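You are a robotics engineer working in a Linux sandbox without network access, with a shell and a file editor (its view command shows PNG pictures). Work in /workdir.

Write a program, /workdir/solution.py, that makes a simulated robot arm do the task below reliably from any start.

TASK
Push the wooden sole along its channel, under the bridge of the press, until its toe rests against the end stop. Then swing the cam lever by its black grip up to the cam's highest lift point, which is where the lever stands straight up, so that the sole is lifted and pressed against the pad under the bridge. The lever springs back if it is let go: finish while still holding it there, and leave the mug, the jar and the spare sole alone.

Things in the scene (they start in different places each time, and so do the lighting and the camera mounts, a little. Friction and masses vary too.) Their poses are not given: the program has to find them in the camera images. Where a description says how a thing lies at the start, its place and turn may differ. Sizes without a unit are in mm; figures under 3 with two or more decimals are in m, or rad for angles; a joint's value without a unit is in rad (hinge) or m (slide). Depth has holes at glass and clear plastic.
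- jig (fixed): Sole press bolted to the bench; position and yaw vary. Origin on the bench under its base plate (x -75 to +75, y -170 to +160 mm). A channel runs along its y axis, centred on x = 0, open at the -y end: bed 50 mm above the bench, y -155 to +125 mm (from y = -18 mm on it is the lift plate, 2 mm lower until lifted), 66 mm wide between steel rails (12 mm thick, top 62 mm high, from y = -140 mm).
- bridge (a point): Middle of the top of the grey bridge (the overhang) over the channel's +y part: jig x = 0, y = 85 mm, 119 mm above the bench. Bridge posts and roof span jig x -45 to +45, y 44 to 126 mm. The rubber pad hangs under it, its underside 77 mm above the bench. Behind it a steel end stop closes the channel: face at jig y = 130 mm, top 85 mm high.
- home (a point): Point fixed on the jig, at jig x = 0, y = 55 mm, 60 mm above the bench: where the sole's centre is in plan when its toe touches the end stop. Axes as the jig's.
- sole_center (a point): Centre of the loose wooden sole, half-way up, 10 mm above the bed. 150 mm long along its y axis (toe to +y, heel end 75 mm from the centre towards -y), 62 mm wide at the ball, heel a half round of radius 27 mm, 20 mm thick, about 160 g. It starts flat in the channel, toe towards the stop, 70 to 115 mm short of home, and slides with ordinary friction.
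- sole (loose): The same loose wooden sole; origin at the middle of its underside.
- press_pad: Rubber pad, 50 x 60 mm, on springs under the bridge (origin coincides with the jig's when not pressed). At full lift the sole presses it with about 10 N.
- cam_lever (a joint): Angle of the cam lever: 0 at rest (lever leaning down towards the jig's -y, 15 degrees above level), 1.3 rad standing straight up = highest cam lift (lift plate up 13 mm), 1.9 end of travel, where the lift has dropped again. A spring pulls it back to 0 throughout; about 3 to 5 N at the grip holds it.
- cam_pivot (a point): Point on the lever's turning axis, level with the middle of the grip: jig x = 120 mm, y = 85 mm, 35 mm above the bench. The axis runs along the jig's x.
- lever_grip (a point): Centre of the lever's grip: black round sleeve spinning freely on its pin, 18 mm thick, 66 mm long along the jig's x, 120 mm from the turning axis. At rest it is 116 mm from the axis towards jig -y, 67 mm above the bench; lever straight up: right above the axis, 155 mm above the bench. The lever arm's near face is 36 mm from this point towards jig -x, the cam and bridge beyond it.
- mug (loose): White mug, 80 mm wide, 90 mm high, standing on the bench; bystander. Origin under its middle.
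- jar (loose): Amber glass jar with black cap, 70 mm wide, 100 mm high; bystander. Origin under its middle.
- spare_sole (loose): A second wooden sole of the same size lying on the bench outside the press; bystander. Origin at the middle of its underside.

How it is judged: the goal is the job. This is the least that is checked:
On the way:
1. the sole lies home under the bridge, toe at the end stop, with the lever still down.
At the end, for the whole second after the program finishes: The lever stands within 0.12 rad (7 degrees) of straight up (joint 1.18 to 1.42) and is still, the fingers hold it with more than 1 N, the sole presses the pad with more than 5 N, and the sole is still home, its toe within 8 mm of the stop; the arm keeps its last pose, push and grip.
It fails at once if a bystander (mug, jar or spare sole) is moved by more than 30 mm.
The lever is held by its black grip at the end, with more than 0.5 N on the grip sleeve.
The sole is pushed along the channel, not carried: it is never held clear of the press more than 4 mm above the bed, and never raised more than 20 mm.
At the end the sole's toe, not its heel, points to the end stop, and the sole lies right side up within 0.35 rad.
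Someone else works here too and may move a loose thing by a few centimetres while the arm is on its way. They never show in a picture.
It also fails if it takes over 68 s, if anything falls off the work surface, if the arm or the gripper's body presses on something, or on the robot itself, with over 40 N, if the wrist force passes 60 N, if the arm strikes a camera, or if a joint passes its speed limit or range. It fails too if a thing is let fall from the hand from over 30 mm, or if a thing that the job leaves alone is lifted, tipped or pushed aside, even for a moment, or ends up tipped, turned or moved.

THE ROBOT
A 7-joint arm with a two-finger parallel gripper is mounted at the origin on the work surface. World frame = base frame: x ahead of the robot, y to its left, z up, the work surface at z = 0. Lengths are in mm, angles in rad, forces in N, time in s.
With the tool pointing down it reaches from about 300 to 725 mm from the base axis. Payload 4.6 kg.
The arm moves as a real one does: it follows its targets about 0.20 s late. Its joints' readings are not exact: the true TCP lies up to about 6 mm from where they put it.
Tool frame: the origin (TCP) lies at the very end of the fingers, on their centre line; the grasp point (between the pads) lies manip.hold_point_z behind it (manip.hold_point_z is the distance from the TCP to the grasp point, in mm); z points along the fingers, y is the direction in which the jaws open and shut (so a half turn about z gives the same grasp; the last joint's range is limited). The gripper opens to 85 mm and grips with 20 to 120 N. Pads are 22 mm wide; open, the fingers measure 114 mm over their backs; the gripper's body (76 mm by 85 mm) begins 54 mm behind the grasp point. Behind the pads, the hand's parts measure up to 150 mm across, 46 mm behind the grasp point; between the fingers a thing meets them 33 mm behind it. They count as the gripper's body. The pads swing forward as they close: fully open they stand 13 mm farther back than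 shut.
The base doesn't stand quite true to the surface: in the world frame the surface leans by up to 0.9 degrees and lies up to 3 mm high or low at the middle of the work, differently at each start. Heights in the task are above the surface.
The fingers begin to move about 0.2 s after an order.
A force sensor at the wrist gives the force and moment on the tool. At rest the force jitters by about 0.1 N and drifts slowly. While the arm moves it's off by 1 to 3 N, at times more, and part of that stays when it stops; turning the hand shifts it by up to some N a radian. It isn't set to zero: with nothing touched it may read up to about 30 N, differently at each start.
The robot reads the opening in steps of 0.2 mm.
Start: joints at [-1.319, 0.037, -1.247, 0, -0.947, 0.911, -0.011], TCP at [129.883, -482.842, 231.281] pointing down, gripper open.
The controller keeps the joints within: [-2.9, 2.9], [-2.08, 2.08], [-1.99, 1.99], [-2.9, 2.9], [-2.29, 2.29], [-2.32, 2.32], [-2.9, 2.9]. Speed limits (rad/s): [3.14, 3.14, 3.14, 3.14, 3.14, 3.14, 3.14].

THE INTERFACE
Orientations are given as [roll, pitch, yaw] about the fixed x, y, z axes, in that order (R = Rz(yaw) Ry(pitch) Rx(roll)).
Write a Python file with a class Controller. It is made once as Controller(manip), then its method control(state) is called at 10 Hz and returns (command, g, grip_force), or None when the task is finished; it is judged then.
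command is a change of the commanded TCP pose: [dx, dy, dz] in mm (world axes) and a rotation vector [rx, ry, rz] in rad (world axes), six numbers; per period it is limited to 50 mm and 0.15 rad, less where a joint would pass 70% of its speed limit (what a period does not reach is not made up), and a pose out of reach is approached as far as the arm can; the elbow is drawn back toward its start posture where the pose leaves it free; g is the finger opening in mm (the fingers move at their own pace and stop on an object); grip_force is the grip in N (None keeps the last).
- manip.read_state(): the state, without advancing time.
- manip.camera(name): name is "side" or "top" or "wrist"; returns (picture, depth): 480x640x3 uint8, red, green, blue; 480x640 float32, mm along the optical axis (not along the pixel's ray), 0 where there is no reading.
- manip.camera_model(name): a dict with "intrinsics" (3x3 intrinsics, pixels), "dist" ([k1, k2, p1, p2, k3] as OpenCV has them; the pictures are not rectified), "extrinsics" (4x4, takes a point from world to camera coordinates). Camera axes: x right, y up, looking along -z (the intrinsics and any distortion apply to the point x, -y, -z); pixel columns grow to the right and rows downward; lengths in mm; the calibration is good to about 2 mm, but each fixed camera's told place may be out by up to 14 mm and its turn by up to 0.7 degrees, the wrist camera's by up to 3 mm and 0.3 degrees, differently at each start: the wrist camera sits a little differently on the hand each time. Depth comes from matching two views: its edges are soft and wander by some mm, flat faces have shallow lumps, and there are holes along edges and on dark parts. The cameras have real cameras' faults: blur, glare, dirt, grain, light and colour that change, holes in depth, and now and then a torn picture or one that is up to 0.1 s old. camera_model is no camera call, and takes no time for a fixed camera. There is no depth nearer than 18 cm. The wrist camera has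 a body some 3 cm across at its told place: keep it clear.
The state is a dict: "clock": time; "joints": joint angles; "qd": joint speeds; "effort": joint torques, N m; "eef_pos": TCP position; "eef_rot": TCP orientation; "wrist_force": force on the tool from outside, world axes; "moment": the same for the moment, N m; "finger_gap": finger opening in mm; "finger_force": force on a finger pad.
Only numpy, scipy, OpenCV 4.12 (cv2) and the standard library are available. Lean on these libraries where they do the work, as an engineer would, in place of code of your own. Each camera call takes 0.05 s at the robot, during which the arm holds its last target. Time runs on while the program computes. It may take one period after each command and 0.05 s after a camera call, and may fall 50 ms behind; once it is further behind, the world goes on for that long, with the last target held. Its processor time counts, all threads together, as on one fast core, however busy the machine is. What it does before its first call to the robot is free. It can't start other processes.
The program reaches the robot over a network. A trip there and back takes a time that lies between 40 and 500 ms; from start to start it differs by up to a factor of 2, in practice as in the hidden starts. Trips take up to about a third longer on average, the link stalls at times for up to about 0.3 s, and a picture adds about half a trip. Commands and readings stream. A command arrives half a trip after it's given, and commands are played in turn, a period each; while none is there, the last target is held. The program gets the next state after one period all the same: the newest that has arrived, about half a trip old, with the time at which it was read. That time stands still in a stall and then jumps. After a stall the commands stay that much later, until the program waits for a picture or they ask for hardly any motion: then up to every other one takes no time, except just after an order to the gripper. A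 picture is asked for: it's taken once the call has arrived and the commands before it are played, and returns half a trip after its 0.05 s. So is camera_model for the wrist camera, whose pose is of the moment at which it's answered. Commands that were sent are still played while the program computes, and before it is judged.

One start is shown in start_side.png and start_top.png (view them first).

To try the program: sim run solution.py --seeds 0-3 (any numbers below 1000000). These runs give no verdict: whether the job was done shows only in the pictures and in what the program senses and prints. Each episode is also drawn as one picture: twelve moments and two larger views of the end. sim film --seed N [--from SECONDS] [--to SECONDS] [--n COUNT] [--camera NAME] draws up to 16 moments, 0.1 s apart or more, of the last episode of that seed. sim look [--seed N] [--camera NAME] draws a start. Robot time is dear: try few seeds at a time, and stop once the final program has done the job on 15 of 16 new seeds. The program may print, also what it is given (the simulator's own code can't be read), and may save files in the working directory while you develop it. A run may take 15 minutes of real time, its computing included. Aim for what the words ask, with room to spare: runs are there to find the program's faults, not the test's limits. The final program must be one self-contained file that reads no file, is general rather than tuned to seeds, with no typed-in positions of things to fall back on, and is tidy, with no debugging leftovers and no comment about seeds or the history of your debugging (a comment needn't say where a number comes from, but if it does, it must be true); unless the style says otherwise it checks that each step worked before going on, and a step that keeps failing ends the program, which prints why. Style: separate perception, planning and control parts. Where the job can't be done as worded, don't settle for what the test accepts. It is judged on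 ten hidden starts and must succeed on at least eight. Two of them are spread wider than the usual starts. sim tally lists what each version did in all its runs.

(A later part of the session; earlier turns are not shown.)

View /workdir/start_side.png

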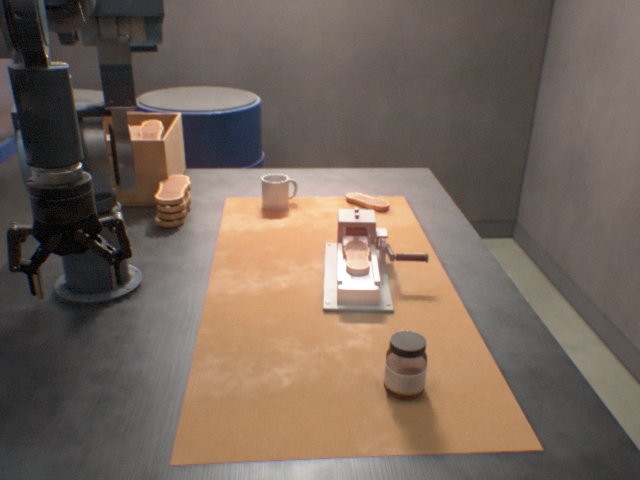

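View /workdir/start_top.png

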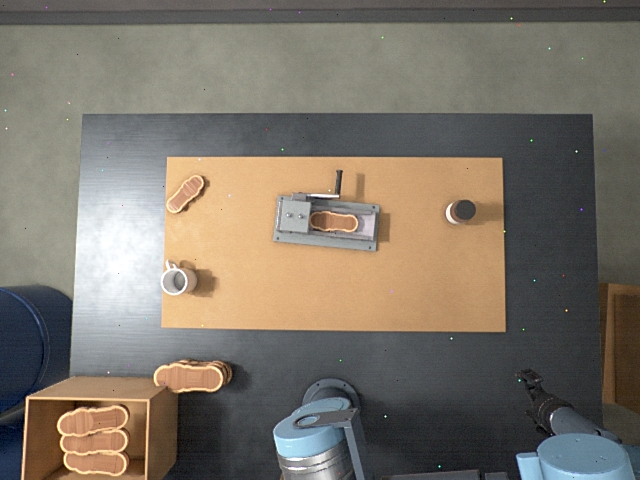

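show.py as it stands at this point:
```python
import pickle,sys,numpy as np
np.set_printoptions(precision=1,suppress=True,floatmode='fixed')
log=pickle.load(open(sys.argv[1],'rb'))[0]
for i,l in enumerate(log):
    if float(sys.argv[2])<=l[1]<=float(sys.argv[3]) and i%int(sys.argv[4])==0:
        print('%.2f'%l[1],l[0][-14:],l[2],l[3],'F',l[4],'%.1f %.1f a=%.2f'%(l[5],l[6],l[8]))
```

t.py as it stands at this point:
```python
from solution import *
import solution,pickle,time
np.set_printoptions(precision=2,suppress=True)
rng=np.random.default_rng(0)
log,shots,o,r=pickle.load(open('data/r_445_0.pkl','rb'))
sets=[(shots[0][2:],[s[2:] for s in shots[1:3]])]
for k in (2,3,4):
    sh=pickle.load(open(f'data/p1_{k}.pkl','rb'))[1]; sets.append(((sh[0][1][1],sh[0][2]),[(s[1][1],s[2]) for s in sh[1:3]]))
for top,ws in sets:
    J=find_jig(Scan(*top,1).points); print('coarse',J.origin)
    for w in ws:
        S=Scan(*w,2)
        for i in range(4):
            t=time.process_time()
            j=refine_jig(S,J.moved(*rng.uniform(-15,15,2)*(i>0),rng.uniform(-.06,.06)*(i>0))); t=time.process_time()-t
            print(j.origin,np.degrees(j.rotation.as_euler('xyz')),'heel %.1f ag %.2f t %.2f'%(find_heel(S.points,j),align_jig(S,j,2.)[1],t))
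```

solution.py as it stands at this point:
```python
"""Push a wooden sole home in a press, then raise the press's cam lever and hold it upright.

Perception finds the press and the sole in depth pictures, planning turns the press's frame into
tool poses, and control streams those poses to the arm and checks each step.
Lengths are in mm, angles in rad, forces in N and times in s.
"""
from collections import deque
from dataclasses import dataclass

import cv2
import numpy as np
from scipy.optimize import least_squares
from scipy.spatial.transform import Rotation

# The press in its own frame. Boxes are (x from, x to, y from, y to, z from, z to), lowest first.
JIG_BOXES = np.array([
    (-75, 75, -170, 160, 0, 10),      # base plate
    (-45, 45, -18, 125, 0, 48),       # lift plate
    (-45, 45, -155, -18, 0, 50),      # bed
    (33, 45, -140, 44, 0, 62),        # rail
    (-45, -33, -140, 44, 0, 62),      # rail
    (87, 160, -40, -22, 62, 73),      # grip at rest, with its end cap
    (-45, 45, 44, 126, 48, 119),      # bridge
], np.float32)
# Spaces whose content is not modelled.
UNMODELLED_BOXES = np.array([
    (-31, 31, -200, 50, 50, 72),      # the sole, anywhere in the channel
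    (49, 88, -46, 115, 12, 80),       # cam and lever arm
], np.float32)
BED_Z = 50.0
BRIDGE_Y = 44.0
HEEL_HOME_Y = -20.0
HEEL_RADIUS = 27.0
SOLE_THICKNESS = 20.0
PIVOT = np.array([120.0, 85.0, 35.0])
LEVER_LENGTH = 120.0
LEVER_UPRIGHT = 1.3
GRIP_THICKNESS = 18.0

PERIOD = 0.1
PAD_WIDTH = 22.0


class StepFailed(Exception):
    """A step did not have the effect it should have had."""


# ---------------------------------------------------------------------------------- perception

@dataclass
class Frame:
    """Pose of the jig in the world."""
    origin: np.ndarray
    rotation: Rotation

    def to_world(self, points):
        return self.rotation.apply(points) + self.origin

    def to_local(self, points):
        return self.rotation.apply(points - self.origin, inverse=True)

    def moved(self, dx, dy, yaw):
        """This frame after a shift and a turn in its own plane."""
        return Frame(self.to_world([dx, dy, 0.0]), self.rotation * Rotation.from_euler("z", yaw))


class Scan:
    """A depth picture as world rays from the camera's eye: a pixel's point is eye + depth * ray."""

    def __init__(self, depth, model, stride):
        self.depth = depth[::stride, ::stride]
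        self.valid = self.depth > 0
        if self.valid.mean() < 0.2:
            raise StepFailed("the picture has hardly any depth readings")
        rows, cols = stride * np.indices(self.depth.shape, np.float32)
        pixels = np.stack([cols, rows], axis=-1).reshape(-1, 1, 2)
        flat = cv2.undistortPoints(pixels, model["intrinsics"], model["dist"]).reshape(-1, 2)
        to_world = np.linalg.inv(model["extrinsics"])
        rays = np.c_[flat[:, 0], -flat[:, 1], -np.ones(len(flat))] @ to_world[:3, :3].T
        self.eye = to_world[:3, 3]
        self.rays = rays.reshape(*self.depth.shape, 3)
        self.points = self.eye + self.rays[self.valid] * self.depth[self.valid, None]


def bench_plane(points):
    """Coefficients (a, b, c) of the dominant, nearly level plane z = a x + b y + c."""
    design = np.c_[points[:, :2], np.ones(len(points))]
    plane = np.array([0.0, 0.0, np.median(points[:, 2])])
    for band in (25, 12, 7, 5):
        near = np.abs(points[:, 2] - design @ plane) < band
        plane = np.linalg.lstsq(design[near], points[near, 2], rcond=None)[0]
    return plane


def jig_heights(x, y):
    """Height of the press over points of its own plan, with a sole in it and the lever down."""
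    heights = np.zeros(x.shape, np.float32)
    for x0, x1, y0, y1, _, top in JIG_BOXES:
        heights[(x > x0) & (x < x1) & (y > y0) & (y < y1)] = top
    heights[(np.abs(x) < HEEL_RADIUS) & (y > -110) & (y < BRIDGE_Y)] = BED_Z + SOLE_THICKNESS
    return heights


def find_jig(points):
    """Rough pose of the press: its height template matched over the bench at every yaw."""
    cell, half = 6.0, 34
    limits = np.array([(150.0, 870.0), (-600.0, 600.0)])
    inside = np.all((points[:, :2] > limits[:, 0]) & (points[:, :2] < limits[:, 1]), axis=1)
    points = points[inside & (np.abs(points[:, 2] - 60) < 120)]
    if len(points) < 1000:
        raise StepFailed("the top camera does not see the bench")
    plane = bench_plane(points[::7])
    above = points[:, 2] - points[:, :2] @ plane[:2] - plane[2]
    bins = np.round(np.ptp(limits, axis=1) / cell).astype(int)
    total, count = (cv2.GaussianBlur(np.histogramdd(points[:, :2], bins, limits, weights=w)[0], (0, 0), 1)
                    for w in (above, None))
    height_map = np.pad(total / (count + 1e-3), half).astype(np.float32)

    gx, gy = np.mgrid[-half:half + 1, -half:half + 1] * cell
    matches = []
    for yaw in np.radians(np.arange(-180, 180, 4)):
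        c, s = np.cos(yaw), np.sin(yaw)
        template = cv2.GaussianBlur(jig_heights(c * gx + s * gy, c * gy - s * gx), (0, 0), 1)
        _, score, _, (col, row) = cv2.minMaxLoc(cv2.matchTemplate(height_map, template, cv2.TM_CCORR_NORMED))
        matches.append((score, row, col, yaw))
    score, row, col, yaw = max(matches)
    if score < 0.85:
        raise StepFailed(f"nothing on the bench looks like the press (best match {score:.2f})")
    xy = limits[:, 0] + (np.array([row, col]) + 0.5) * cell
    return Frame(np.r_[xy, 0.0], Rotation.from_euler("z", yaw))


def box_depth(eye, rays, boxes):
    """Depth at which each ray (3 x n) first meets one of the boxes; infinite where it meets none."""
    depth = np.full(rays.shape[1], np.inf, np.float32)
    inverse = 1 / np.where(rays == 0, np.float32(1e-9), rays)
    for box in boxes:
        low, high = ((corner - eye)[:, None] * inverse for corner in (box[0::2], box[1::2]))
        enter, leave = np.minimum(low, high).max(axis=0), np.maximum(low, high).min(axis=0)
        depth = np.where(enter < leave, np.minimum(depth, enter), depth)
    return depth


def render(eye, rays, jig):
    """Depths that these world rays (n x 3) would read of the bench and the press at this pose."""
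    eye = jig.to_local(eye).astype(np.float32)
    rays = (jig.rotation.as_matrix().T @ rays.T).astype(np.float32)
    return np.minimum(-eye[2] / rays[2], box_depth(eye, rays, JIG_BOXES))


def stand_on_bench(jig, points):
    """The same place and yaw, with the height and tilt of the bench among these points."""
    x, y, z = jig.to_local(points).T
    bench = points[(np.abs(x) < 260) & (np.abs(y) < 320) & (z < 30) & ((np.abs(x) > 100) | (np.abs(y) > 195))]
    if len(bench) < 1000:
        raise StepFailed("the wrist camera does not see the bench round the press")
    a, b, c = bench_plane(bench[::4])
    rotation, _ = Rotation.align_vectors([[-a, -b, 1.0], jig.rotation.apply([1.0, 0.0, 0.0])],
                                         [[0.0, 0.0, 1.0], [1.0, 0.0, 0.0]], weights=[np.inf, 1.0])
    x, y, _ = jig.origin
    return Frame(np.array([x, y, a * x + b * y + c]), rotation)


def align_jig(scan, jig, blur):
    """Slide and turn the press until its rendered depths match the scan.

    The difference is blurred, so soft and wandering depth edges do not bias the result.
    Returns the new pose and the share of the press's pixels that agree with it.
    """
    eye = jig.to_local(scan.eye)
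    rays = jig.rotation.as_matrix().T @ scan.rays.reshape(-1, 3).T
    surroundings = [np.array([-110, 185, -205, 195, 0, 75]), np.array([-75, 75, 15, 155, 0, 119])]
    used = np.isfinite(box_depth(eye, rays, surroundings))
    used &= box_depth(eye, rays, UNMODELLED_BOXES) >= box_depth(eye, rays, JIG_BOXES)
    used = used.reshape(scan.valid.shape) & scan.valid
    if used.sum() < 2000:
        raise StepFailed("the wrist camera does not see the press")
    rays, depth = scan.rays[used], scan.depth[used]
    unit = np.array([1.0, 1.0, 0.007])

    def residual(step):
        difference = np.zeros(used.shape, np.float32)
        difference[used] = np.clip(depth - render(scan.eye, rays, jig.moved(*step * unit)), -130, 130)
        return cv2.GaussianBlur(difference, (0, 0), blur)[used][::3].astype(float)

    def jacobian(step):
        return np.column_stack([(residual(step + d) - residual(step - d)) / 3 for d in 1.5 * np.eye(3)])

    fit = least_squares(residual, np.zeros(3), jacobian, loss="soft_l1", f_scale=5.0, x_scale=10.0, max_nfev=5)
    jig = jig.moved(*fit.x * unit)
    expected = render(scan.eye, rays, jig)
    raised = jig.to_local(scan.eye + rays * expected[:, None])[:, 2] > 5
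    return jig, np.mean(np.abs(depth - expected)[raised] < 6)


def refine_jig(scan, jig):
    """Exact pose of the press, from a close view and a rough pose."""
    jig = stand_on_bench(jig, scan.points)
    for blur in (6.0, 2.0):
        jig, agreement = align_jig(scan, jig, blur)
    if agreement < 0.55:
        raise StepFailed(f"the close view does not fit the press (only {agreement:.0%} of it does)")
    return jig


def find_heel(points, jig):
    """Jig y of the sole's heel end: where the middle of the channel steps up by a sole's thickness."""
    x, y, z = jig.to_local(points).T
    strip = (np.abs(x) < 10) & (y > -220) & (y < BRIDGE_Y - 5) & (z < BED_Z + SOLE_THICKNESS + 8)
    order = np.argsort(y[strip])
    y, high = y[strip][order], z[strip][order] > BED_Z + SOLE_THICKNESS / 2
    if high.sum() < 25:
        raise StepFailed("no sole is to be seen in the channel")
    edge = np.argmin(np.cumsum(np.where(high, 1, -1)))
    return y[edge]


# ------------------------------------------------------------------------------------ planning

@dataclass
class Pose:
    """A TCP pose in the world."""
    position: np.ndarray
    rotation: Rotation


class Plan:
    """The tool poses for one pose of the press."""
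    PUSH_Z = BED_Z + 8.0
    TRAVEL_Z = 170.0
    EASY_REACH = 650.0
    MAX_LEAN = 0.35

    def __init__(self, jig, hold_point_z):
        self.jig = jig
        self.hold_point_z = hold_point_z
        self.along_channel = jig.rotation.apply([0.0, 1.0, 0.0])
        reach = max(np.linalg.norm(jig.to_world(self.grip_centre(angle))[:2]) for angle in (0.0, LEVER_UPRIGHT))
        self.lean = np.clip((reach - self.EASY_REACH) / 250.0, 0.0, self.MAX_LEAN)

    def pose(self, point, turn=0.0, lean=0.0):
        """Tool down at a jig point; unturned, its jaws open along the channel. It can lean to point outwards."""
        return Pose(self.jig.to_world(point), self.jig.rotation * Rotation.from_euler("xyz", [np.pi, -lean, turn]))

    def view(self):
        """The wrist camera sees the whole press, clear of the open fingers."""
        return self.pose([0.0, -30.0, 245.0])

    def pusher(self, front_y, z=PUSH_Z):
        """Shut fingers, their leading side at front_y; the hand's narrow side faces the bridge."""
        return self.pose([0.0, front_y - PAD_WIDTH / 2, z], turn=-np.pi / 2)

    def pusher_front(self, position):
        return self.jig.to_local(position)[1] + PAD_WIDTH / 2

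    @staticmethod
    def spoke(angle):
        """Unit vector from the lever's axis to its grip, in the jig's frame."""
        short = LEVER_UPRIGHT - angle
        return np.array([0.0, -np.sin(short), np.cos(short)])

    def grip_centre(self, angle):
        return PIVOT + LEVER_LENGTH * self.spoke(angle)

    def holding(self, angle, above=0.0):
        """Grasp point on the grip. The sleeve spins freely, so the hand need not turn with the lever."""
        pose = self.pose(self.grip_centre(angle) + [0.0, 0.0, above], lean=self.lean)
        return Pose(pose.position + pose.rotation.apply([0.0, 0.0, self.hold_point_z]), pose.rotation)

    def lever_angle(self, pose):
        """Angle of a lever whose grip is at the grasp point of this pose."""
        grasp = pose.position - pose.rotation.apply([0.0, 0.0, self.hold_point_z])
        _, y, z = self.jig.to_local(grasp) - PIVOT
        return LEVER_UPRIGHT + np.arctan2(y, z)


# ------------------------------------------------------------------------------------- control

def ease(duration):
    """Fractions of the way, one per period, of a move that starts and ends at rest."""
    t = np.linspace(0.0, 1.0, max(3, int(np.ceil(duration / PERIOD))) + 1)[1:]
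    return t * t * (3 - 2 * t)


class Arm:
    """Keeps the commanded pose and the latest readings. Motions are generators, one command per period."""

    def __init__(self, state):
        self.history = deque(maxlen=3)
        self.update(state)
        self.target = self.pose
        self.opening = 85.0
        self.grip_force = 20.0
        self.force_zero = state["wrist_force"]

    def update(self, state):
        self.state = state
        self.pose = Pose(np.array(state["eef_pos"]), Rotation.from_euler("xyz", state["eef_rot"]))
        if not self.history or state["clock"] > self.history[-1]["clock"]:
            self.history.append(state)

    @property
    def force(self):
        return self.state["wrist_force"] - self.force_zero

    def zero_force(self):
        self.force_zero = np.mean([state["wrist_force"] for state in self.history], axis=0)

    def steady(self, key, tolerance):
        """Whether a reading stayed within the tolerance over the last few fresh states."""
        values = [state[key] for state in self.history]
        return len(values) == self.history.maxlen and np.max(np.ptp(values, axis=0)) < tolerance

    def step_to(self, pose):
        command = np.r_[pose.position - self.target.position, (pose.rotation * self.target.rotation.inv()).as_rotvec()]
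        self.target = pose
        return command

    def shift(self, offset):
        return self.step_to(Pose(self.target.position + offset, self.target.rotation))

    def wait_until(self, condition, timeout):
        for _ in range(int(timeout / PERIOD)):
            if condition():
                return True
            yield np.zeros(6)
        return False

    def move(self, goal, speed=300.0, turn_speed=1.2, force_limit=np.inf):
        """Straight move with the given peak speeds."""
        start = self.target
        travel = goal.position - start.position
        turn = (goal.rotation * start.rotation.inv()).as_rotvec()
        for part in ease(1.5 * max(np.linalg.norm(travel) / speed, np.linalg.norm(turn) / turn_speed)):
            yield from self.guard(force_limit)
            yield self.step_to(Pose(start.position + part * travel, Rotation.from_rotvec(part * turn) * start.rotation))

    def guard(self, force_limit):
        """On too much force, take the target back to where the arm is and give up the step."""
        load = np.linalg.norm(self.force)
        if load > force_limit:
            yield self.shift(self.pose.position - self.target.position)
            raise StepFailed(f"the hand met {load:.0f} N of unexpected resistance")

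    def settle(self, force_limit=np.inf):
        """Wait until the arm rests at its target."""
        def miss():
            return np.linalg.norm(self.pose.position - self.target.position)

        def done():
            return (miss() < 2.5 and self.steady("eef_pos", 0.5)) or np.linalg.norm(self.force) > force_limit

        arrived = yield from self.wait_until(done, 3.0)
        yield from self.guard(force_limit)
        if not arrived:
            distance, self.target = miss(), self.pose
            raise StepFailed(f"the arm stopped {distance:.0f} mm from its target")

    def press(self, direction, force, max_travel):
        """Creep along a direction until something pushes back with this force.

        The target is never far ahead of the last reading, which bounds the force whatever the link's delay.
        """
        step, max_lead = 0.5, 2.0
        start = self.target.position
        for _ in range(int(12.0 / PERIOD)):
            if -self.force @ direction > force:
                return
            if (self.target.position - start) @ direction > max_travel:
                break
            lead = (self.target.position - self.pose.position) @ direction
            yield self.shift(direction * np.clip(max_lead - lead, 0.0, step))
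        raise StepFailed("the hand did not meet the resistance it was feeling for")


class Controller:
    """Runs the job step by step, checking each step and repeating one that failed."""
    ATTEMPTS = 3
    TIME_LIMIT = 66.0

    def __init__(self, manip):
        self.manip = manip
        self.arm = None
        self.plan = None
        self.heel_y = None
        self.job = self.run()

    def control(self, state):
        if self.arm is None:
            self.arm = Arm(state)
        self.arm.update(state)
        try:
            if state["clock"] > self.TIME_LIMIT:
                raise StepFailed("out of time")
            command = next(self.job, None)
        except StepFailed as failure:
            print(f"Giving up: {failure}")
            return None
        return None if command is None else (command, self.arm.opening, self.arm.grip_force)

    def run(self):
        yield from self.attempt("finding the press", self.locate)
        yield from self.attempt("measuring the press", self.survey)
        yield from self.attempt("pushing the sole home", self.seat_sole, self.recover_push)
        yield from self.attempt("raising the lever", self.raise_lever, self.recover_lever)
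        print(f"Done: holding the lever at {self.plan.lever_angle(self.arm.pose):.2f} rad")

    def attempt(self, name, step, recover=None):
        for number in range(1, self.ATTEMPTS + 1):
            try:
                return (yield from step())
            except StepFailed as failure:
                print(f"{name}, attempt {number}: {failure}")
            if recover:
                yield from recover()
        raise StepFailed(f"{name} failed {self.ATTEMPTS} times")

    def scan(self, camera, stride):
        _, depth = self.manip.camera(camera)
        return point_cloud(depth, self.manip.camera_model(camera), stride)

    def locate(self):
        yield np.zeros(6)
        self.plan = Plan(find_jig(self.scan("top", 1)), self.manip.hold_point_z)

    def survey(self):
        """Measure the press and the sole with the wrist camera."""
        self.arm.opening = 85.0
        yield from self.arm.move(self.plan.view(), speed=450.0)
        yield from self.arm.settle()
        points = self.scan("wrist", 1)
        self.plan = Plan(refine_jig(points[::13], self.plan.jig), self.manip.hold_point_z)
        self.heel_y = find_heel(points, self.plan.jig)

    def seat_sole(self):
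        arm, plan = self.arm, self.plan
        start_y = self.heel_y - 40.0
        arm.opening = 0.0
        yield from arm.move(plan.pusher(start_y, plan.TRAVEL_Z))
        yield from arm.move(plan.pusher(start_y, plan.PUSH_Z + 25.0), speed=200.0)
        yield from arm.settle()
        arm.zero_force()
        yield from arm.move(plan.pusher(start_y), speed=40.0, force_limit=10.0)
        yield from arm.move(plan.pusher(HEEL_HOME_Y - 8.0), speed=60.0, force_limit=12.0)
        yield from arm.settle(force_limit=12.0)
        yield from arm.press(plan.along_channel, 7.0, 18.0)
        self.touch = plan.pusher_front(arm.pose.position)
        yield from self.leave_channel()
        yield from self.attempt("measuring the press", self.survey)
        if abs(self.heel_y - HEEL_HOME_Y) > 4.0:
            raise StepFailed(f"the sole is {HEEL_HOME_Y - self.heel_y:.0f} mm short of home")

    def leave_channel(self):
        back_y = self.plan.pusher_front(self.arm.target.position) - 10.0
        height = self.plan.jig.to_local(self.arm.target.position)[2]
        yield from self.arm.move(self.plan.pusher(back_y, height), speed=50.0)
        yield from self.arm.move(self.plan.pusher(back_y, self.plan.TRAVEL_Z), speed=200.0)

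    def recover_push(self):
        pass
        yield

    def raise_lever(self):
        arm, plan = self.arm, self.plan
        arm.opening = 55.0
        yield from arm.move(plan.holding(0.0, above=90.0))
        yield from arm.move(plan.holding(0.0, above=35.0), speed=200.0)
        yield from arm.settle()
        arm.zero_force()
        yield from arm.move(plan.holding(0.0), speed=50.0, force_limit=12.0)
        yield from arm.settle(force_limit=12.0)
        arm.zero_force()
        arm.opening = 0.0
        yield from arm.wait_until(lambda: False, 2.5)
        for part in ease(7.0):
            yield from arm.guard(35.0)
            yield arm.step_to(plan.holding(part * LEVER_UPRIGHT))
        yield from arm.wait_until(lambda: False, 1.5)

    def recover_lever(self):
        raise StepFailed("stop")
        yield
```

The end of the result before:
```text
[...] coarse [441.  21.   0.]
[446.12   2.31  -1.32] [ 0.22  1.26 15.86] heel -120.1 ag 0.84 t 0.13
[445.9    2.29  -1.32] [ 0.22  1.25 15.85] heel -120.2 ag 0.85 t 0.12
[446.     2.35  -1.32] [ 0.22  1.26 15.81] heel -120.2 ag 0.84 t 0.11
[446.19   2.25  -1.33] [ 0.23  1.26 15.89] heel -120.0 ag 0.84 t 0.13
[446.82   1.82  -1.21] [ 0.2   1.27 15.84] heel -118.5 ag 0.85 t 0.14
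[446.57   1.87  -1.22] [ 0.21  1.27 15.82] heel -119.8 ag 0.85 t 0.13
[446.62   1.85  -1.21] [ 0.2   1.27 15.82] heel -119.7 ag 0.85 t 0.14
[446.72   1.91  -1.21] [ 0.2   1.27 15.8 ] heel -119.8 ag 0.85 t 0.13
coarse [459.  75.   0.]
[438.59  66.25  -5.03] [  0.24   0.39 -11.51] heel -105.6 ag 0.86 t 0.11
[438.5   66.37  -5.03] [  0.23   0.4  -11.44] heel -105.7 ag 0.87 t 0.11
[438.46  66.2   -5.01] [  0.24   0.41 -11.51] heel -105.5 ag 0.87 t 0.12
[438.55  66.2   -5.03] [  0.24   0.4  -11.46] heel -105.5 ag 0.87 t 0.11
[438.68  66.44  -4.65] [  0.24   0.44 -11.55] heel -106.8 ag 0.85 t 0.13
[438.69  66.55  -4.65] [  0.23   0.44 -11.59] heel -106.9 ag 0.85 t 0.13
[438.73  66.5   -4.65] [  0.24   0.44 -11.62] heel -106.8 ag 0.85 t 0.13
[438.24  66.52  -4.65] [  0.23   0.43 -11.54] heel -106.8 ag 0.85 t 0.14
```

```bash
cd /workdir; cat > ed.py <<'E'
s=open('solution.py').read()
def between(a,b,new):
    global s
    i=s.index(a); j=s.index(b,i) if b else len(s)
    s=s[:i]+new+s[j:]
s=s.replace('''    def pusher_front(self''','''    @staticmethod
    def push_start(heel_y):
        """Where to come down: over the base plate, with room for a sole that is moved back meanwhile."""
        return min(heel_y - 15.0, max(heel_y - 55.0, JIG_BOXES[0, 2]))

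    def pusher_front(self''')
between('    def lever_angle','# ------------------------------------------------------------------------------------- control','''    def lever_angle(self, position):
        """Angle of the lever when the TCP that holds it is at this position."""
        hand_offset = self.holding(0.0).position - self.jig.to_world(self.grip_centre(0.0))
        _, y, z = self.jig.to_local(position - hand_offset) - PIVOT
        return LEVER_UPRIGHT + np.arctan2(y, z)

    def swing_direction(self, angle):
        return self.jig.rotation.apply(self.spoke(angle + np.pi / 2))


''')
between('    def guard(','    def press(','''    def overloaded(self, force_limit):
        """Whether the force passed the limit in two readings running, or twice the limit in the last."""
        loads = [np.linalg.norm(state["wrist_force"] - self.force_zero) for state in self.history]
        return min(loads[-2:]) > force_limit or loads[-1] > 2 * force_limit

    def guard(self, force_limit):
        """On too much force, take the target back to where the arm is and give up the step."""
        if self.overloaded(force_limit):
            load = np.linalg.norm(self.force)
            yield self.shift(self.pose.position - self.target.position)
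            raise StepFailed(f"the hand met {load:.0f} N of unexpected resistance")

    def settle(self, force_limit=np.inf):
        """Wait until the arm rests at its target."""
        def miss():
            return np.linalg.norm(self.pose.position - self.target.position)

        def done():
            return (miss() < 2.5 and self.steady("eef_pos", 0.5)) or self.overloaded(force_limit)

        arrived = yield from self.wait_until(done, 4.0)
        yield from self.guard(force_limit)
        if not arrived:
            distance, self.target = miss(), self.pose
            raise StepFailed(f"the arm stopped {distance:.0f} mm from its target")

''')
s=s.replace("int(12.0 / PERIOD)","int(18.0 / PERIOD)").replace("step, max_lead = 0.5, 2.0","step, max_lead = 0.6, 2.2")
between('class Controller',None,'''class LeverFollower:
    """Carries the held grip along its arc, and lets the arc's centre give way to the real lever.

    The arm is stiff, so a millimetre off the arc makes some ten newtons. Across the swing the centre is
    drawn to where the lever keeps the hand, and yields to the force; the first keeps the second stable
    under the link's delay.
    """
    FOLLOW = 0.4      # share of the position error, per period
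    COMPLY = 0.015    # mm per N, per period
    MAX_SHIFT = 12.0

    def __init__(self, arm, plan):
        self.arm = arm
        self.plan = plan
        self.centre_shift = np.zeros(3)
        self.target_angle = 0.0

    @property
    def angle(self):
        return self.plan.lever_angle(self.arm.pose.position - self.centre_shift)

    def gripping(self):
        state = self.arm.state
        return abs(state["finger_gap"] - GRIP_THICKNESS) < 4.0 and state["finger_force"] > 5.0

    def step_to(self, target_angle):
        angle, force = self.angle, self.arm.force
        along = self.plan.swing_direction(angle)
        off_arc = self.arm.pose.position - self.centre_shift - self.plan.holding(angle).position
        change = self.FOLLOW * off_arc + self.COMPLY * (force - (force @ along) * along)
        self.centre_shift = np.clip(self.centre_shift + change, -self.MAX_SHIFT, self.MAX_SHIFT)
        self.target_angle = target_angle
        pose = self.plan.holding(target_angle)
        return self.arm.step_to(Pose(pose.position + self.centre_shift, pose.rotation))

    def dwell(self, duration):
        for _ in range(int(duration / PERIOD)):
            yield self.step_to(self.target_angle)

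    def check_hold(self):
        if not self.gripping():
            raise StepFailed(f"the grip is not between the fingers (gap {self.arm.state['finger_gap']:.0f} mm)")
        if self.arm.overloaded(30.0):
            raise StepFailed(f"the lever resists with {np.linalg.norm(self.arm.force):.0f} N")

    def swing_up(self):
        for part in ease(7.0):
            self.check_hold()
            yield self.step_to(part * LEVER_UPRIGHT)

    def swing_down(self):
        start = self.angle
        for part in ease(3.0 * start):
            yield self.step_to((1 - part) * start)


class Controller:
    """Runs the job step by step, checking each step and repeating one that failed."""
    ATTEMPTS = 3
    TIME_LIMIT = 66.0
    HOME_TOLERANCE = 6.0    # of the heel's place as seen
    STOP_WINDOW = 10.0      # either side of the end stop's place as seen

    def __init__(self, manip):
        self.manip = manip
        self.arm = None
        self.plan = None
        self.lever = None
        self.heel_y = None
        self.touch_offset = 0.0
        self.job = self.run()

    def control(self, state):
        if self.arm is None:
            self.arm = Arm(state)
        self.arm.update(state)
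        try:
            if state["clock"] > self.TIME_LIMIT:
                raise StepFailed("out of time")
            command = next(self.job, None)
        except StepFailed as failure:
            print(f"Giving up: {failure}")
            return None
        return None if command is None else (command, self.arm.opening, self.arm.grip_force)

    def run(self):
        yield from self.attempt("finding the press", self.locate)
        yield from self.attempt("measuring the press", self.survey)
        yield from self.attempt("pushing the sole home", self.seat_sole, self.leave_channel)
        yield from self.attempt("raising the lever", self.raise_lever, self.leave_lever)
        print(f"Done: the sole is home and the lever is held at {self.lever.angle:.2f} rad")

    def attempt(self, name, step, recover=None):
        for number in range(1, self.ATTEMPTS + 1):
            try:
                return (yield from step())
            except StepFailed as failure:
                print(f"{name}, attempt {number}: {failure}")
            if recover:
                yield from recover()
        raise StepFailed(f"{name} failed {self.ATTEMPTS} times")

    def scan(self, camera, stride):
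        _, depth = self.manip.camera(camera)
        return Scan(depth, self.manip.camera_model(camera), stride)

    def locate(self):
        yield np.zeros(6)
        self.plan = Plan(find_jig(self.scan("top", 1).points), self.manip.hold_point_z)

    def survey(self):
        """Measure the press and the sole with the wrist camera."""
        self.arm.opening = MAX_OPENING
        yield from self.arm.move(self.plan.view(), speed=450.0)
        yield from self.arm.settle()
        scan = self.scan("wrist", 2)
        self.plan = Plan(refine_jig(scan, self.plan.jig), self.manip.hold_point_z)
        self.heel_y = find_heel(scan.points, self.plan.jig)

    def seat_sole(self):
        """Push the heel with shut fingers until the end stop is felt, then confirm it by sight."""
        arm, plan = self.arm, self.plan
        start_y = plan.push_start(self.heel_y)
        arm.opening = 0.0
        yield from arm.move(plan.pusher(start_y, plan.TRAVEL_Z))
        yield from arm.move(plan.pusher(start_y, plan.PUSH_Z + 25.0), speed=200.0)
        yield from arm.settle()
        arm.zero_force()
        yield from arm.move(plan.pusher(start_y), speed=40.0, force_limit=12.0)
        yield from arm.move(plan.pusher(HEEL_HOME_Y - self.STOP_WINDOW), speed=55.0, force_limit=12.0)
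        yield from arm.settle(force_limit=12.0)
        arm.zero_force()
        yield from arm.press(plan.along_channel, 5.0, 2 * self.STOP_WINDOW)
        self.touch_offset = plan.pusher_front(arm.pose.position) - HEEL_HOME_Y
        yield from self.leave_channel()
        self.check_sole_home()

    def check_sole_home(self):
        if abs(self.heel_y - HEEL_HOME_Y) > self.HOME_TOLERANCE:
            raise StepFailed(f"the sole is {HEEL_HOME_Y - self.heel_y:.0f} mm short of home")

    def leave_channel(self):
        """Back off the heel, rise and look again."""
        arm, plan = self.arm, self.plan
        height = plan.jig.to_local(arm.target.position)[2]
        if height < plan.TRAVEL_Z:
            back_y = plan.pusher_front(arm.target.position) - 10.0
            yield from arm.move(plan.pusher(back_y, height), speed=50.0)
            yield from arm.move(plan.pusher(back_y, plan.TRAVEL_Z), speed=200.0)
        yield from self.attempt("measuring the press", self.survey)

    def raise_lever(self):
        """Take the grip from above and swing it upright."""
        self.check_sole_home()
        arm = self.arm
        # Where the end stop was felt tells how far the hand is from where the wrist camera puts it.
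        plan = Plan(self.plan.jig.moved(0.0, self.touch_offset, 0.0), self.manip.hold_point_z)
        lever = self.lever = LeverFollower(arm, plan)
        arm.opening = 55.0
        yield from arm.move(plan.holding(0.0, above=110.0))
        yield from arm.move(plan.holding(0.0, above=38.0), speed=200.0)
        yield from arm.settle()
        arm.zero_force()
        yield from arm.move(plan.holding(0.0), speed=50.0, force_limit=12.0)
        yield from arm.settle(force_limit=12.0)
        arm.zero_force()
        arm.opening = 0.0
        yield from arm.wait_until(lever.gripping, 3.0)
        lever.check_hold()
        yield from lever.dwell(0.5)
        yield from lever.swing_up()
        yield from lever.dwell(1.5)
        still = yield from arm.wait_until(lambda: arm.steady("eef_pos", 0.2), 3.0)
        lever.check_hold()
        if not still or abs(lever.angle - LEVER_UPRIGHT) > 0.05:
            raise StepFailed(f"the lever did not come to rest upright (it is at {lever.angle:.2f} rad)")

    def leave_lever(self):
        """Lower the lever if it is held, let go, rise, and see to the sole again."""
        arm = self.arm
        if self.lever and self.lever.gripping():
            yield from self.lever.swing_down()
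        arm.opening = 55.0
        yield from arm.wait_until(lambda: arm.state["finger_gap"] > 45.0, 3.0)
        rise = max(0.0, Plan.TRAVEL_Z - arm.target.position[2])
        yield from arm.move(Pose(arm.target.position + [0.0, 0.0, rise], arm.target.rotation), speed=200.0)
        yield from self.attempt("measuring the press", self.survey)
        if not self.sole_is_home():
            yield from self.attempt("pushing the sole home", self.seat_sole, self.leave_channel)
''')
s=s.replace('''        self.check_sole_home()

    def check_sole_home(self):
        if abs(self.heel_y - HEEL_HOME_Y) > self.HOME_TOLERANCE:
            raise StepFailed(f"the sole is {HEEL_HOME_Y - self.heel_y:.0f} mm short of home")
''','''        if not self.sole_is_home():
            raise StepFailed(f"the sole is {HEEL_HOME_Y - self.heel_y:.0f} mm short of home")

    def sole_is_home(self):
        return abs(self.heel_y - HEEL_HOME_Y) < self.HOME_TOLERANCE
''').replace("        self.check_sole_home()\n","").replace("if self.lever and self.lever.gripping","if self.lever.gripping")
s=s.replace("PAD_WIDTH = 22.0\n","PAD_WIDTH = 22.0\nMAX_OPENING = 85.0\n").replace("self.opening = 85.0","self.opening = MAX_OPENING")
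open('solution.py','w').write(s)
s=open('mk.sh').read()
s=s.replace("point_cloud(depth","Scan(depth").replace("getattr(s,'touch',None)","'%.1f'%s.touch_offset").replace("s.plan.lever_angle(s.arm.pose)","s.lever.angle if s.lever else 0")
s=s.replace("        if r is None:\n","""        if r is None:
            for key in ('seat_sole/move','press','leave_channel','raise_lever/move','raise_lever/wait','swing_up'):
                F=[np.linalg.norm(l[4]) for l in s.log if key in l[0] and l[3][2]<(65 if 'swing' not in key else 999)]
                print(' ',key,'%.1f'%max(F+[0]),end='')
            l=s.log[-1]; print('\\n  end F',l[4].round(1),'gap %.1f ff %.1f'%l[5:7],'shift',s.lever and s.plan.jig.rotation.inv().apply(s.lever.centre_shift).round(1),'q',l[7].round(2))
""")
open('mk.sh','w').write(s)
E
python3 ed.py; sh mk.sh; sim run dbg.py --seeds 2-4
```

```text
seed 2: ran (36.64 s, 0.38 s of it while the program computed)
  peaks (forces smoothed over 0.04 s; joint_speed as a share of its limit): {'wrist_N': 14.64, 'joint_speed': 0.37}
  printed:
      t 3.4 jig [438.7  66.1  -5.1] [  0.25   0.39 -11.63] heel -107.3 lean 0.00 touch 0.0
      t 19.8 jig [438.6  66.2  -5.2] [  0.26   0.4  -11.52] heel -22.4 lean 0.00 touch -0.1
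    Done: the sole is home and the lever is held at 1.30 rad
      seat_sole/move 1.2  press 4.9  leave_channel 14.5  raise_lever/move 0.4  raise_lever/wait 0.4  swing_up 6.4
      end F [-0.7 -2.9 -3.8] gap 17.1 ff 25.7 shift [-0.1 -1.5  1.8] q [ 0.2   0.32 -1.17  0.01 -0.79  0.87  0.4 ]
    /workdir/data/r_438_66.pkl
seed 3: ran (35.98 s, 0.36 s of it while the program computed)
  peaks (forces smoothed over 0.04 s; joint_speed as a share of its limit): {'wrist_N': 12.17, 'joint_speed': 0.36}
  printed:
      t 3.3 jig [566.3 -25.   -4.3] [ 0.3  -0.29  3.97] heel -116.8 lean 0.16 touch 0.0
      t 19.5 jig [565.9 -25.2  -4.3] [ 0.28 -0.29  4.19] heel -20.3 lean 0.16 touch -1.0
    Done: the sole is home and the lever is held at 1.30 rad
      seat_sole/move 0.9  press 4.0  leave_channel 10.4  raise_lever/move 0.8  raise_lever/wait 0.5  swing_up 10.1
      end F [-1.3 -3.4 -8.8] gap 17.1 ff 24.6 shift [-0.3 -0.8  0.4] q [ 0.09  0.43 -1.07  0.   -0.68  0.8   0.01]
    /workdir/data/r_565_-25.pkl
seed 4: ran (36.48 s, 0.35 s of it while the program computed)
  peaks (forces smoothed over 0.04 s; joint_speed as a share of its limit): {'wrist_N': 12.93, 'joint_speed': 0.36}
  printed:
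      t 3.4 jig [532.2   1.8  -3.6] [ -0.38   1.02 -11.44] heel -119.8 lean 0.09 touch 0.0
      t 19.6 jig [532.2   2.2  -3.5] [ -0.36   1.04 -11.57] heel -19.6 lean 0.09 touch -0.7
    Done: the sole is home and the lever is held at 1.30 rad
      seat_sole/move 1.2  press 0.9  leave_channel 12.2  raise_lever/move 0.5  raise_lever/wait 0.4  swing_up 9.7
      end F [-1.7 -3.1 -8.2] gap 17.3 ff 24.8 shift [ 0.  -0.9  0.3] q [ 0.1   0.52 -0.96 -0.03 -0.67  0.93  0.3 ]
    /workdir/data/r_532_2.pkl
seed 2 drawn, picture: /workdir/pics/film_9_2.png
seed 3 drawn, picture: /workdir/pics/film_9_3.png
seed 4 drawn, picture: /workdir/pics/film_9_4.png
3 run
```

```bash
cd /workdir; python3 show.py data/r_565_-25.pkl 23.5 40 4; cat > ends.py <<'E'
import pickle,sys,cv2,numpy as np
from solution import *
rows=[]
for f in sys.argv[1:]:
    log,shots,o,r=pickle.load(open(f,'rb')); J=Frame(o,Rotation.from_rotvec(r)); t=[]
    w=[s for s in shots[:-3] if s[0]=='wrist'][-1]
    t.append(cv2.resize(w[1][20:320,120:520],(400,300)))
    _,im,de,mod=shots[-2]
    c=(J.to_world([50,20,80])@mod['extrinsics'][:3,:3].T+mod['extrinsics'][:3,3])*[1,-1,-1]
    u,v=(mod['intrinsics']@c/c[2])[:2].astype(int)
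    t.append(cv2.resize(im[v-60:v+60,u-80:u+80],(400,300),interpolation=cv2.INTER_CUBIC))
    T=np.hstack(t)[...,::-1].copy(); cv2.putText(T,f[7:-4],(5,20),0,.6,(0,255,0),2); rows.append(T)
if len(rows)%2: rows.append(rows[0]*0)
cv2.imwrite('m.png',np.vstack([np.hstack(rows[i:i+2]) for i in range(0,len(rows),2)]))
E
python3 ends.py data/r_438_66.pkl data/r_565_-25.pkl data/r_532_2.pkl
```

View /workdir/m.png

View /workdir/pics/film_9_3.png

```text
23.84 tle/wait_until [122.9 -31.6  48.6] [122.9 -31.8  49.2] F [-0.2  0.4  0.2] 54.9 0.0 a=0.00
24.23 ver/wait_until [122.9 -31.6  48.6] [123.3 -31.9  48.9] F [-0.4 -0.2 -0.3] 54.9 0.0 a=0.00
24.63 ver/wait_until [122.9 -31.6  48.6] [122.7 -31.8  48.5] F [-0.1 -0.2 -0.4] 20.5 0.0 a=-0.00
25.04 se_lever/dwell [122.7 -32.1  48.8] [122.7 -31.9  48.6] F [-1.4 -7.5  1.4] 17.1 25.7 a=-0.00
25.44 lever/swing_up [122.6 -31.9  49.6] [122.6 -32.0  48.5] F [ 0.3 -5.1  0.8] 17.1 25.6 a=-0.00
25.85 lever/swing_up [122.6 -30.9  53.0] [122.6 -32.0  49.0] F [ 0.8 -1.7 -1.1] 17.1 25.3 a=0.00
26.25 lever/swing_up [122.6 -28.9  58.6] [122.6 -31.0  52.7] F [ 1.1  1.2 -2.7] 17.1 25.2 a=0.03
26.65 lever/swing_up [122.6 -25.9  66.1] [122.6 -29.1  58.3] F [ 0.1  0.6 -3.2] 17.1 25.2 a=0.08
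27.03 lever/swing_up [122.6 -21.5  74.9] [122.6 -26.4  65.2] F [ 0.6  0.9 -3.6] 17.1 25.2 a=0.15
27.45 lever/swing_up [122.6 -15.6  84.4] [122.5 -22.0  74.2] F [ 0.2  1.7 -4.4] 17.1 25.1 a=0.23
27.85 lever/swing_up [122.5  -8.2  94.2] [122.5 -16.4  83.7] F [ 0.2  1.1 -4.5] 17.1 25.1 a=0.32
28.24 lever/swing_up [122.5   0.6 103.7] [122.5  -9.3  93.3] F [ 0.1  0.8 -5.3] 17.1 25.0 a=0.42
28.62 lever/swing_up [122.5  10.7 112.3] [122.5  -1.2 102.3] F [ 0.2  0.5 -5.3] 17.1 25.0 a=0.52
29.02 lever/swing_up [122.5  21.7 119.8] [122.5   8.7 111.1] F [ 0.6  0.3 -6.3] 17.1 24.9 a=0.63
29.43 lever/swing_up [122.5  33.1 125.9] [122.5  19.7 118.9] F [ 0.8 -0.5 -5.9] 17.1 24.9 a=0.74
29.84 lever/swing_up [122.5  44.5 130.5] [122.5  31.3 125.3] F [ 0.4 -1.3 -6.5] 17.1 24.9 a=0.85
30.25 lever/swing_up [122.5  55.2 133.6] [122.5  43.0 130.2] F [ 0.1 -1.6 -6.3] 17.1 24.9 a=0.96
30.64 lever/swing_up [122.6  64.9 135.6] [122.6  53.6 133.5] F [ 0.4 -2.5 -6.3] 17.1 24.9 a=1.05
31.02 lever/swing_up [122.6  72.9 136.5] [122.6  63.0 135.5] F [ 0.5 -2.3 -6.5] 17.1 24.8 a=1.13
31.43 lever/swing_up [122.6  78.8 136.9] [122.6  71.1 136.6] F [ 0.7 -2.9 -6.6] 17.1 24.8 a=1.20
31.84 lever/swing_up [122.6  82.4 137.0] [122.6  77.8 137.1] F [ 2.3 -3.0 -7.5] 17.1 24.8 a=1.25
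32.23 se_lever/dwell [122.7  83.2 136.9] [122.5  81.6 137.3] F [  4.1  -3.2 -10.0] 17.1 24.5 a=1.29
32.65 se_lever/dwell [122.7  83.2 136.9] [122.6  82.9 137.3] F [  2.7  -3.3 -10.0] 17.1 24.5 a=1.30
33.05 se_lever/dwell [122.6  83.2 136.9] [122.6  83.0 137.2] F [ 0.7 -3.4 -8.0] 17.1 24.7 a=1.30
33.45 se_lever/dwell [122.6  83.2 136.9] [122.6  83.0 137.3] F [-0.3 -3.3 -8.4] 17.1 24.7 a=1.30
```

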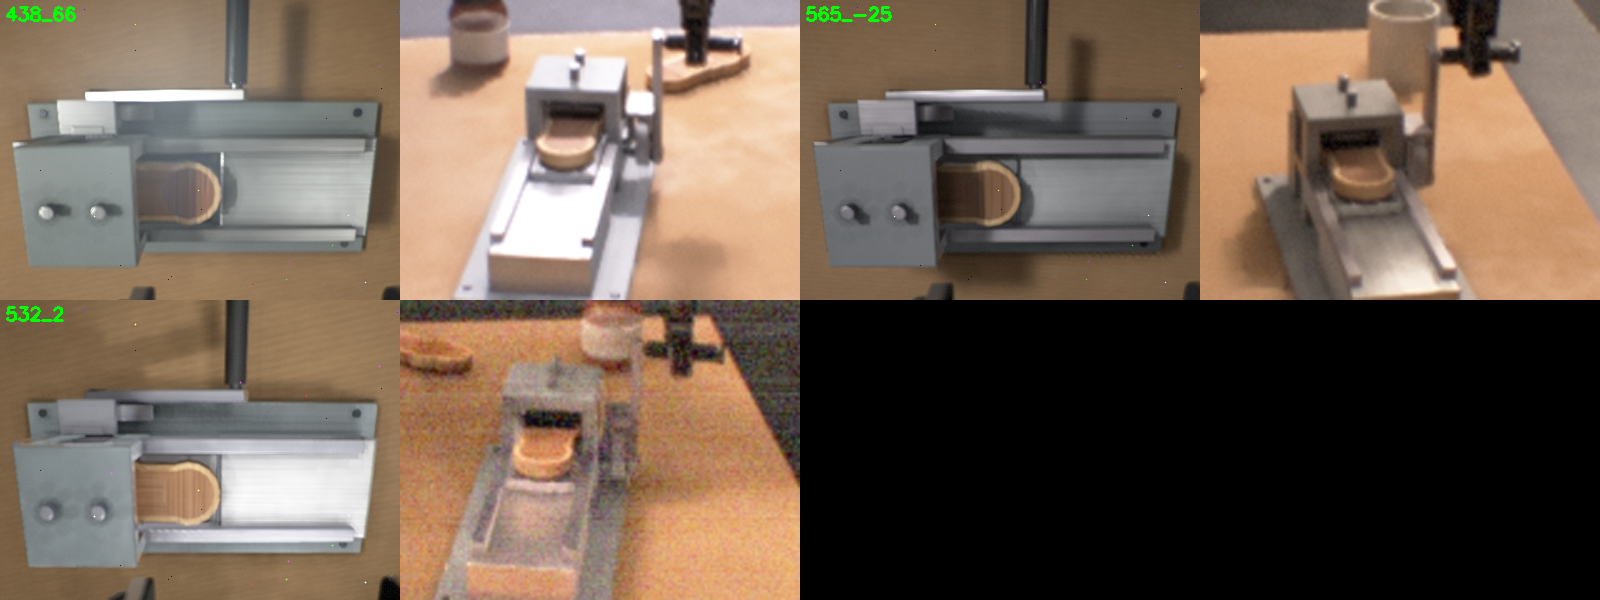

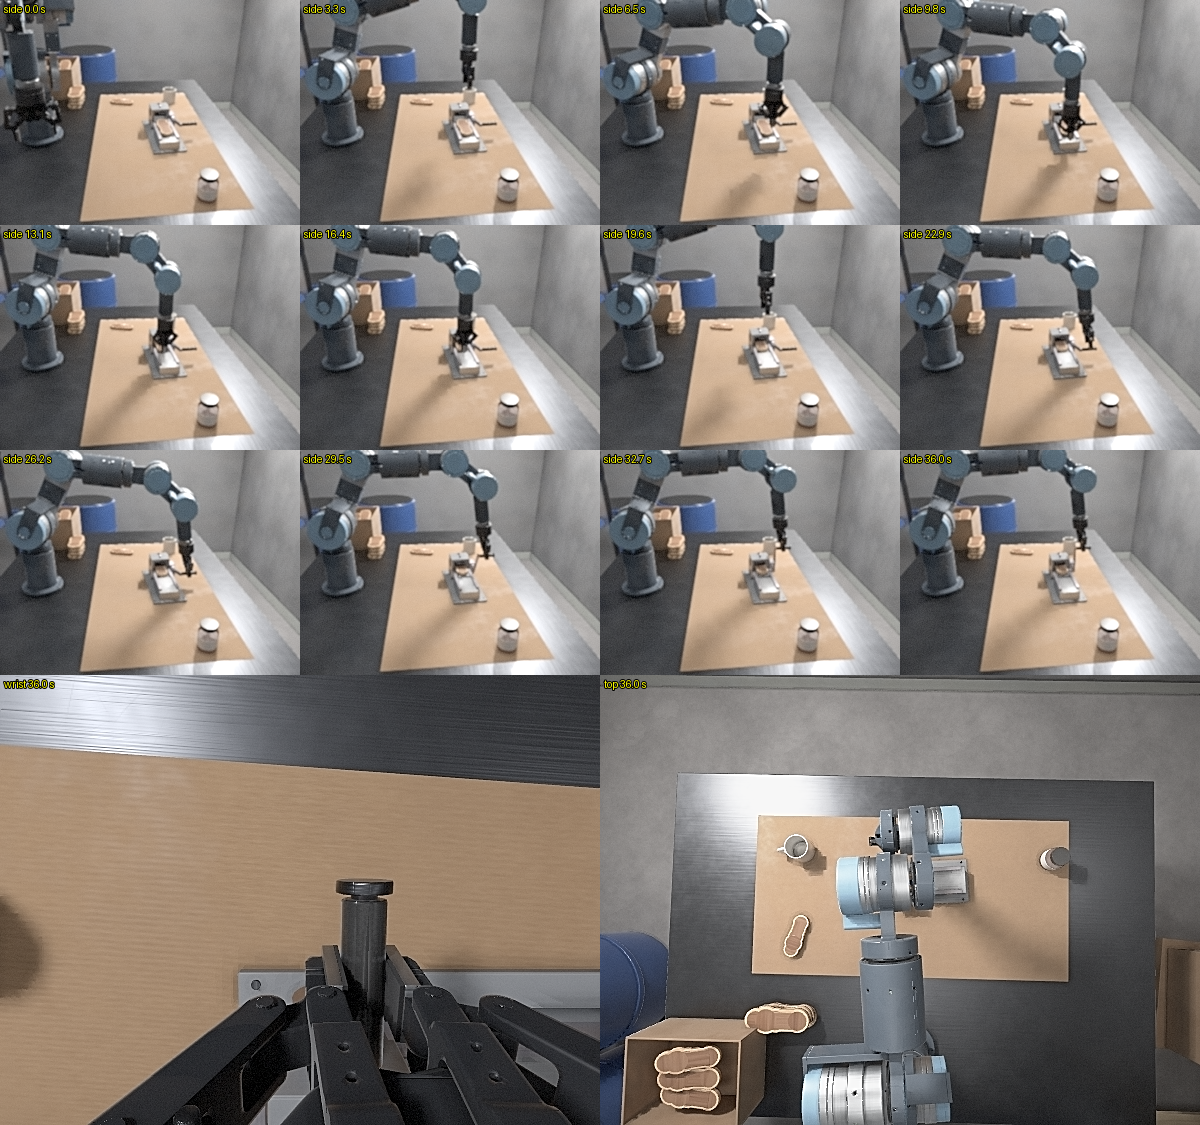

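```bash
cd /workdir; cat > ed.py <<'E'
s=open('solution.py').read()
old=s[s.index("        _, score, _, (col, row)"):s.index("        matches.append")]
s=s.replace(old,'''        near = cv2.dilate((template > 2).astype(np.float32), np.ones((5, 5)))
        product = cv2.matchTemplate(height_map, template, cv2.TM_CCORR)
        energy = cv2.matchTemplate(height_map ** 2, near, cv2.TM_CCORR)
        # Normalised over the press's own footprint only, so that things beside it do not count.
        scores = product / np.sqrt(np.maximum(energy, 1e4)) / np.linalg.norm(template)
        _, score, _, (col, row) = cv2.minMaxLoc(scores)
''').replace("score < 0.85","score < 0.8").replace("plan.along_channel, 5.0,","plan.along_channel, 6.0,")
open('solution.py','w').write(s)
E
python3 ed.py; sh mk.sh; cat > t.py <<'E'
import pickle,time,glob,numpy as np
src=open('solution.py').read().replace("    if score < 0.8:","    print('score %.3f other %.3f'%(score,max(m[0] for m in matches if np.cos(m[3]-yaw)<.8)))\n    if score < 0.8:")
exec(src)
for f in glob.glob('data/r_*'):
    log,shots,o,r=pickle.load(open(f,'rb')); t=time.process_time()
    J=find_jig(Scan(*shots[0][2:],1).points); print(J.origin-o,np.degrees(J.rotation.as_rotvec()[2]-r[2]),time.process_time()-t)
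E
python3 t.py
cat dbg.py - > inj.py <<'E'
Plan.EASY_REACH=560.
_n=[0,0]; _ch=LeverFollower.check_hold
def ch(s):
    if s.target_angle>.7 and not _n[0]:
        _n[0]=1; raise StepFailed('injected')
    _ch(s)
LeverFollower.check_hold=ch
_g=Arm.guard
def g(s,l):
    if l==12 and s.opening==0:
        _n[1]+=1
        if _n[1]==32: l=0
    yield from _g(s,l)
Arm.guard=g
E
sim run inj.py --seeds 5
```

```text
score 0.966 other 0.838
[20.35311046  8.8176552   5.17513112] -0.47974200871221634 0.49726630800000005
score 0.959 other 0.826
[ 7.10081785 -7.83848374  4.3401001 ] -0.1904629905074942 0.4798511240000001
score 0.954 other 0.825
[-1.2304546  12.7819877   3.52229628] -4.43689691275506 0.500288729
score 0.959 other 0.832
[-4.90889596 21.1725222   1.70363831] -3.971049046311371 0.47700407499999997
seed 5: ran (62.03 s, 0.55 s of it while the program computed)
  peaks (forces smoothed over 0.04 s; joint_speed as a share of its limit): {'wrist_N': 13.11, 'joint_speed': 0.36}
  printed:
      t 3.4 jig [574.8 -63.5  -6.3] [ 0.63  0.58 -5.34] heel -120.3 lean 0.35 touch 0.0
    pushing the sole home, attempt 1: the hand met 0 N of unexpected resistance
      t 14.7 jig [574.9 -63.8  -6.2] [ 0.63  0.56 -5.19] heel -99.6 lean 0.35 touch 0.0
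      t 30.9 jig [574.9 -63.8  -6.3] [ 0.63  0.58 -5.19] heel -18.9 lean 0.35 touch 0.4
    raising the lever, attempt 1: injected
      t 45.4 jig [574.4 -64.1  -6.5] [ 0.64  0.6  -5.23] heel -18.5 lean 0.35 touch 0.4
    Done: the sole is home and the lever is held at 1.30 rad
      seat_sole/move 1.1  press 2.8  leave_channel 12.3  raise_lever/move 0.3  raise_lever/wait 0.4  swing_up 6.1
      end F [ 0.2 -2.9 -4.9] gap 17.1 ff 25.6 shift [ 0.1 -1.4  1.5] q [ 0.02  0.29 -1.27 -0.03 -0.65  0.58  0.12]
    /workdir/data/r_574_-64.pkl
seed 5 drawn, picture: /workdir/pics/film_10_5.png
1 run
```

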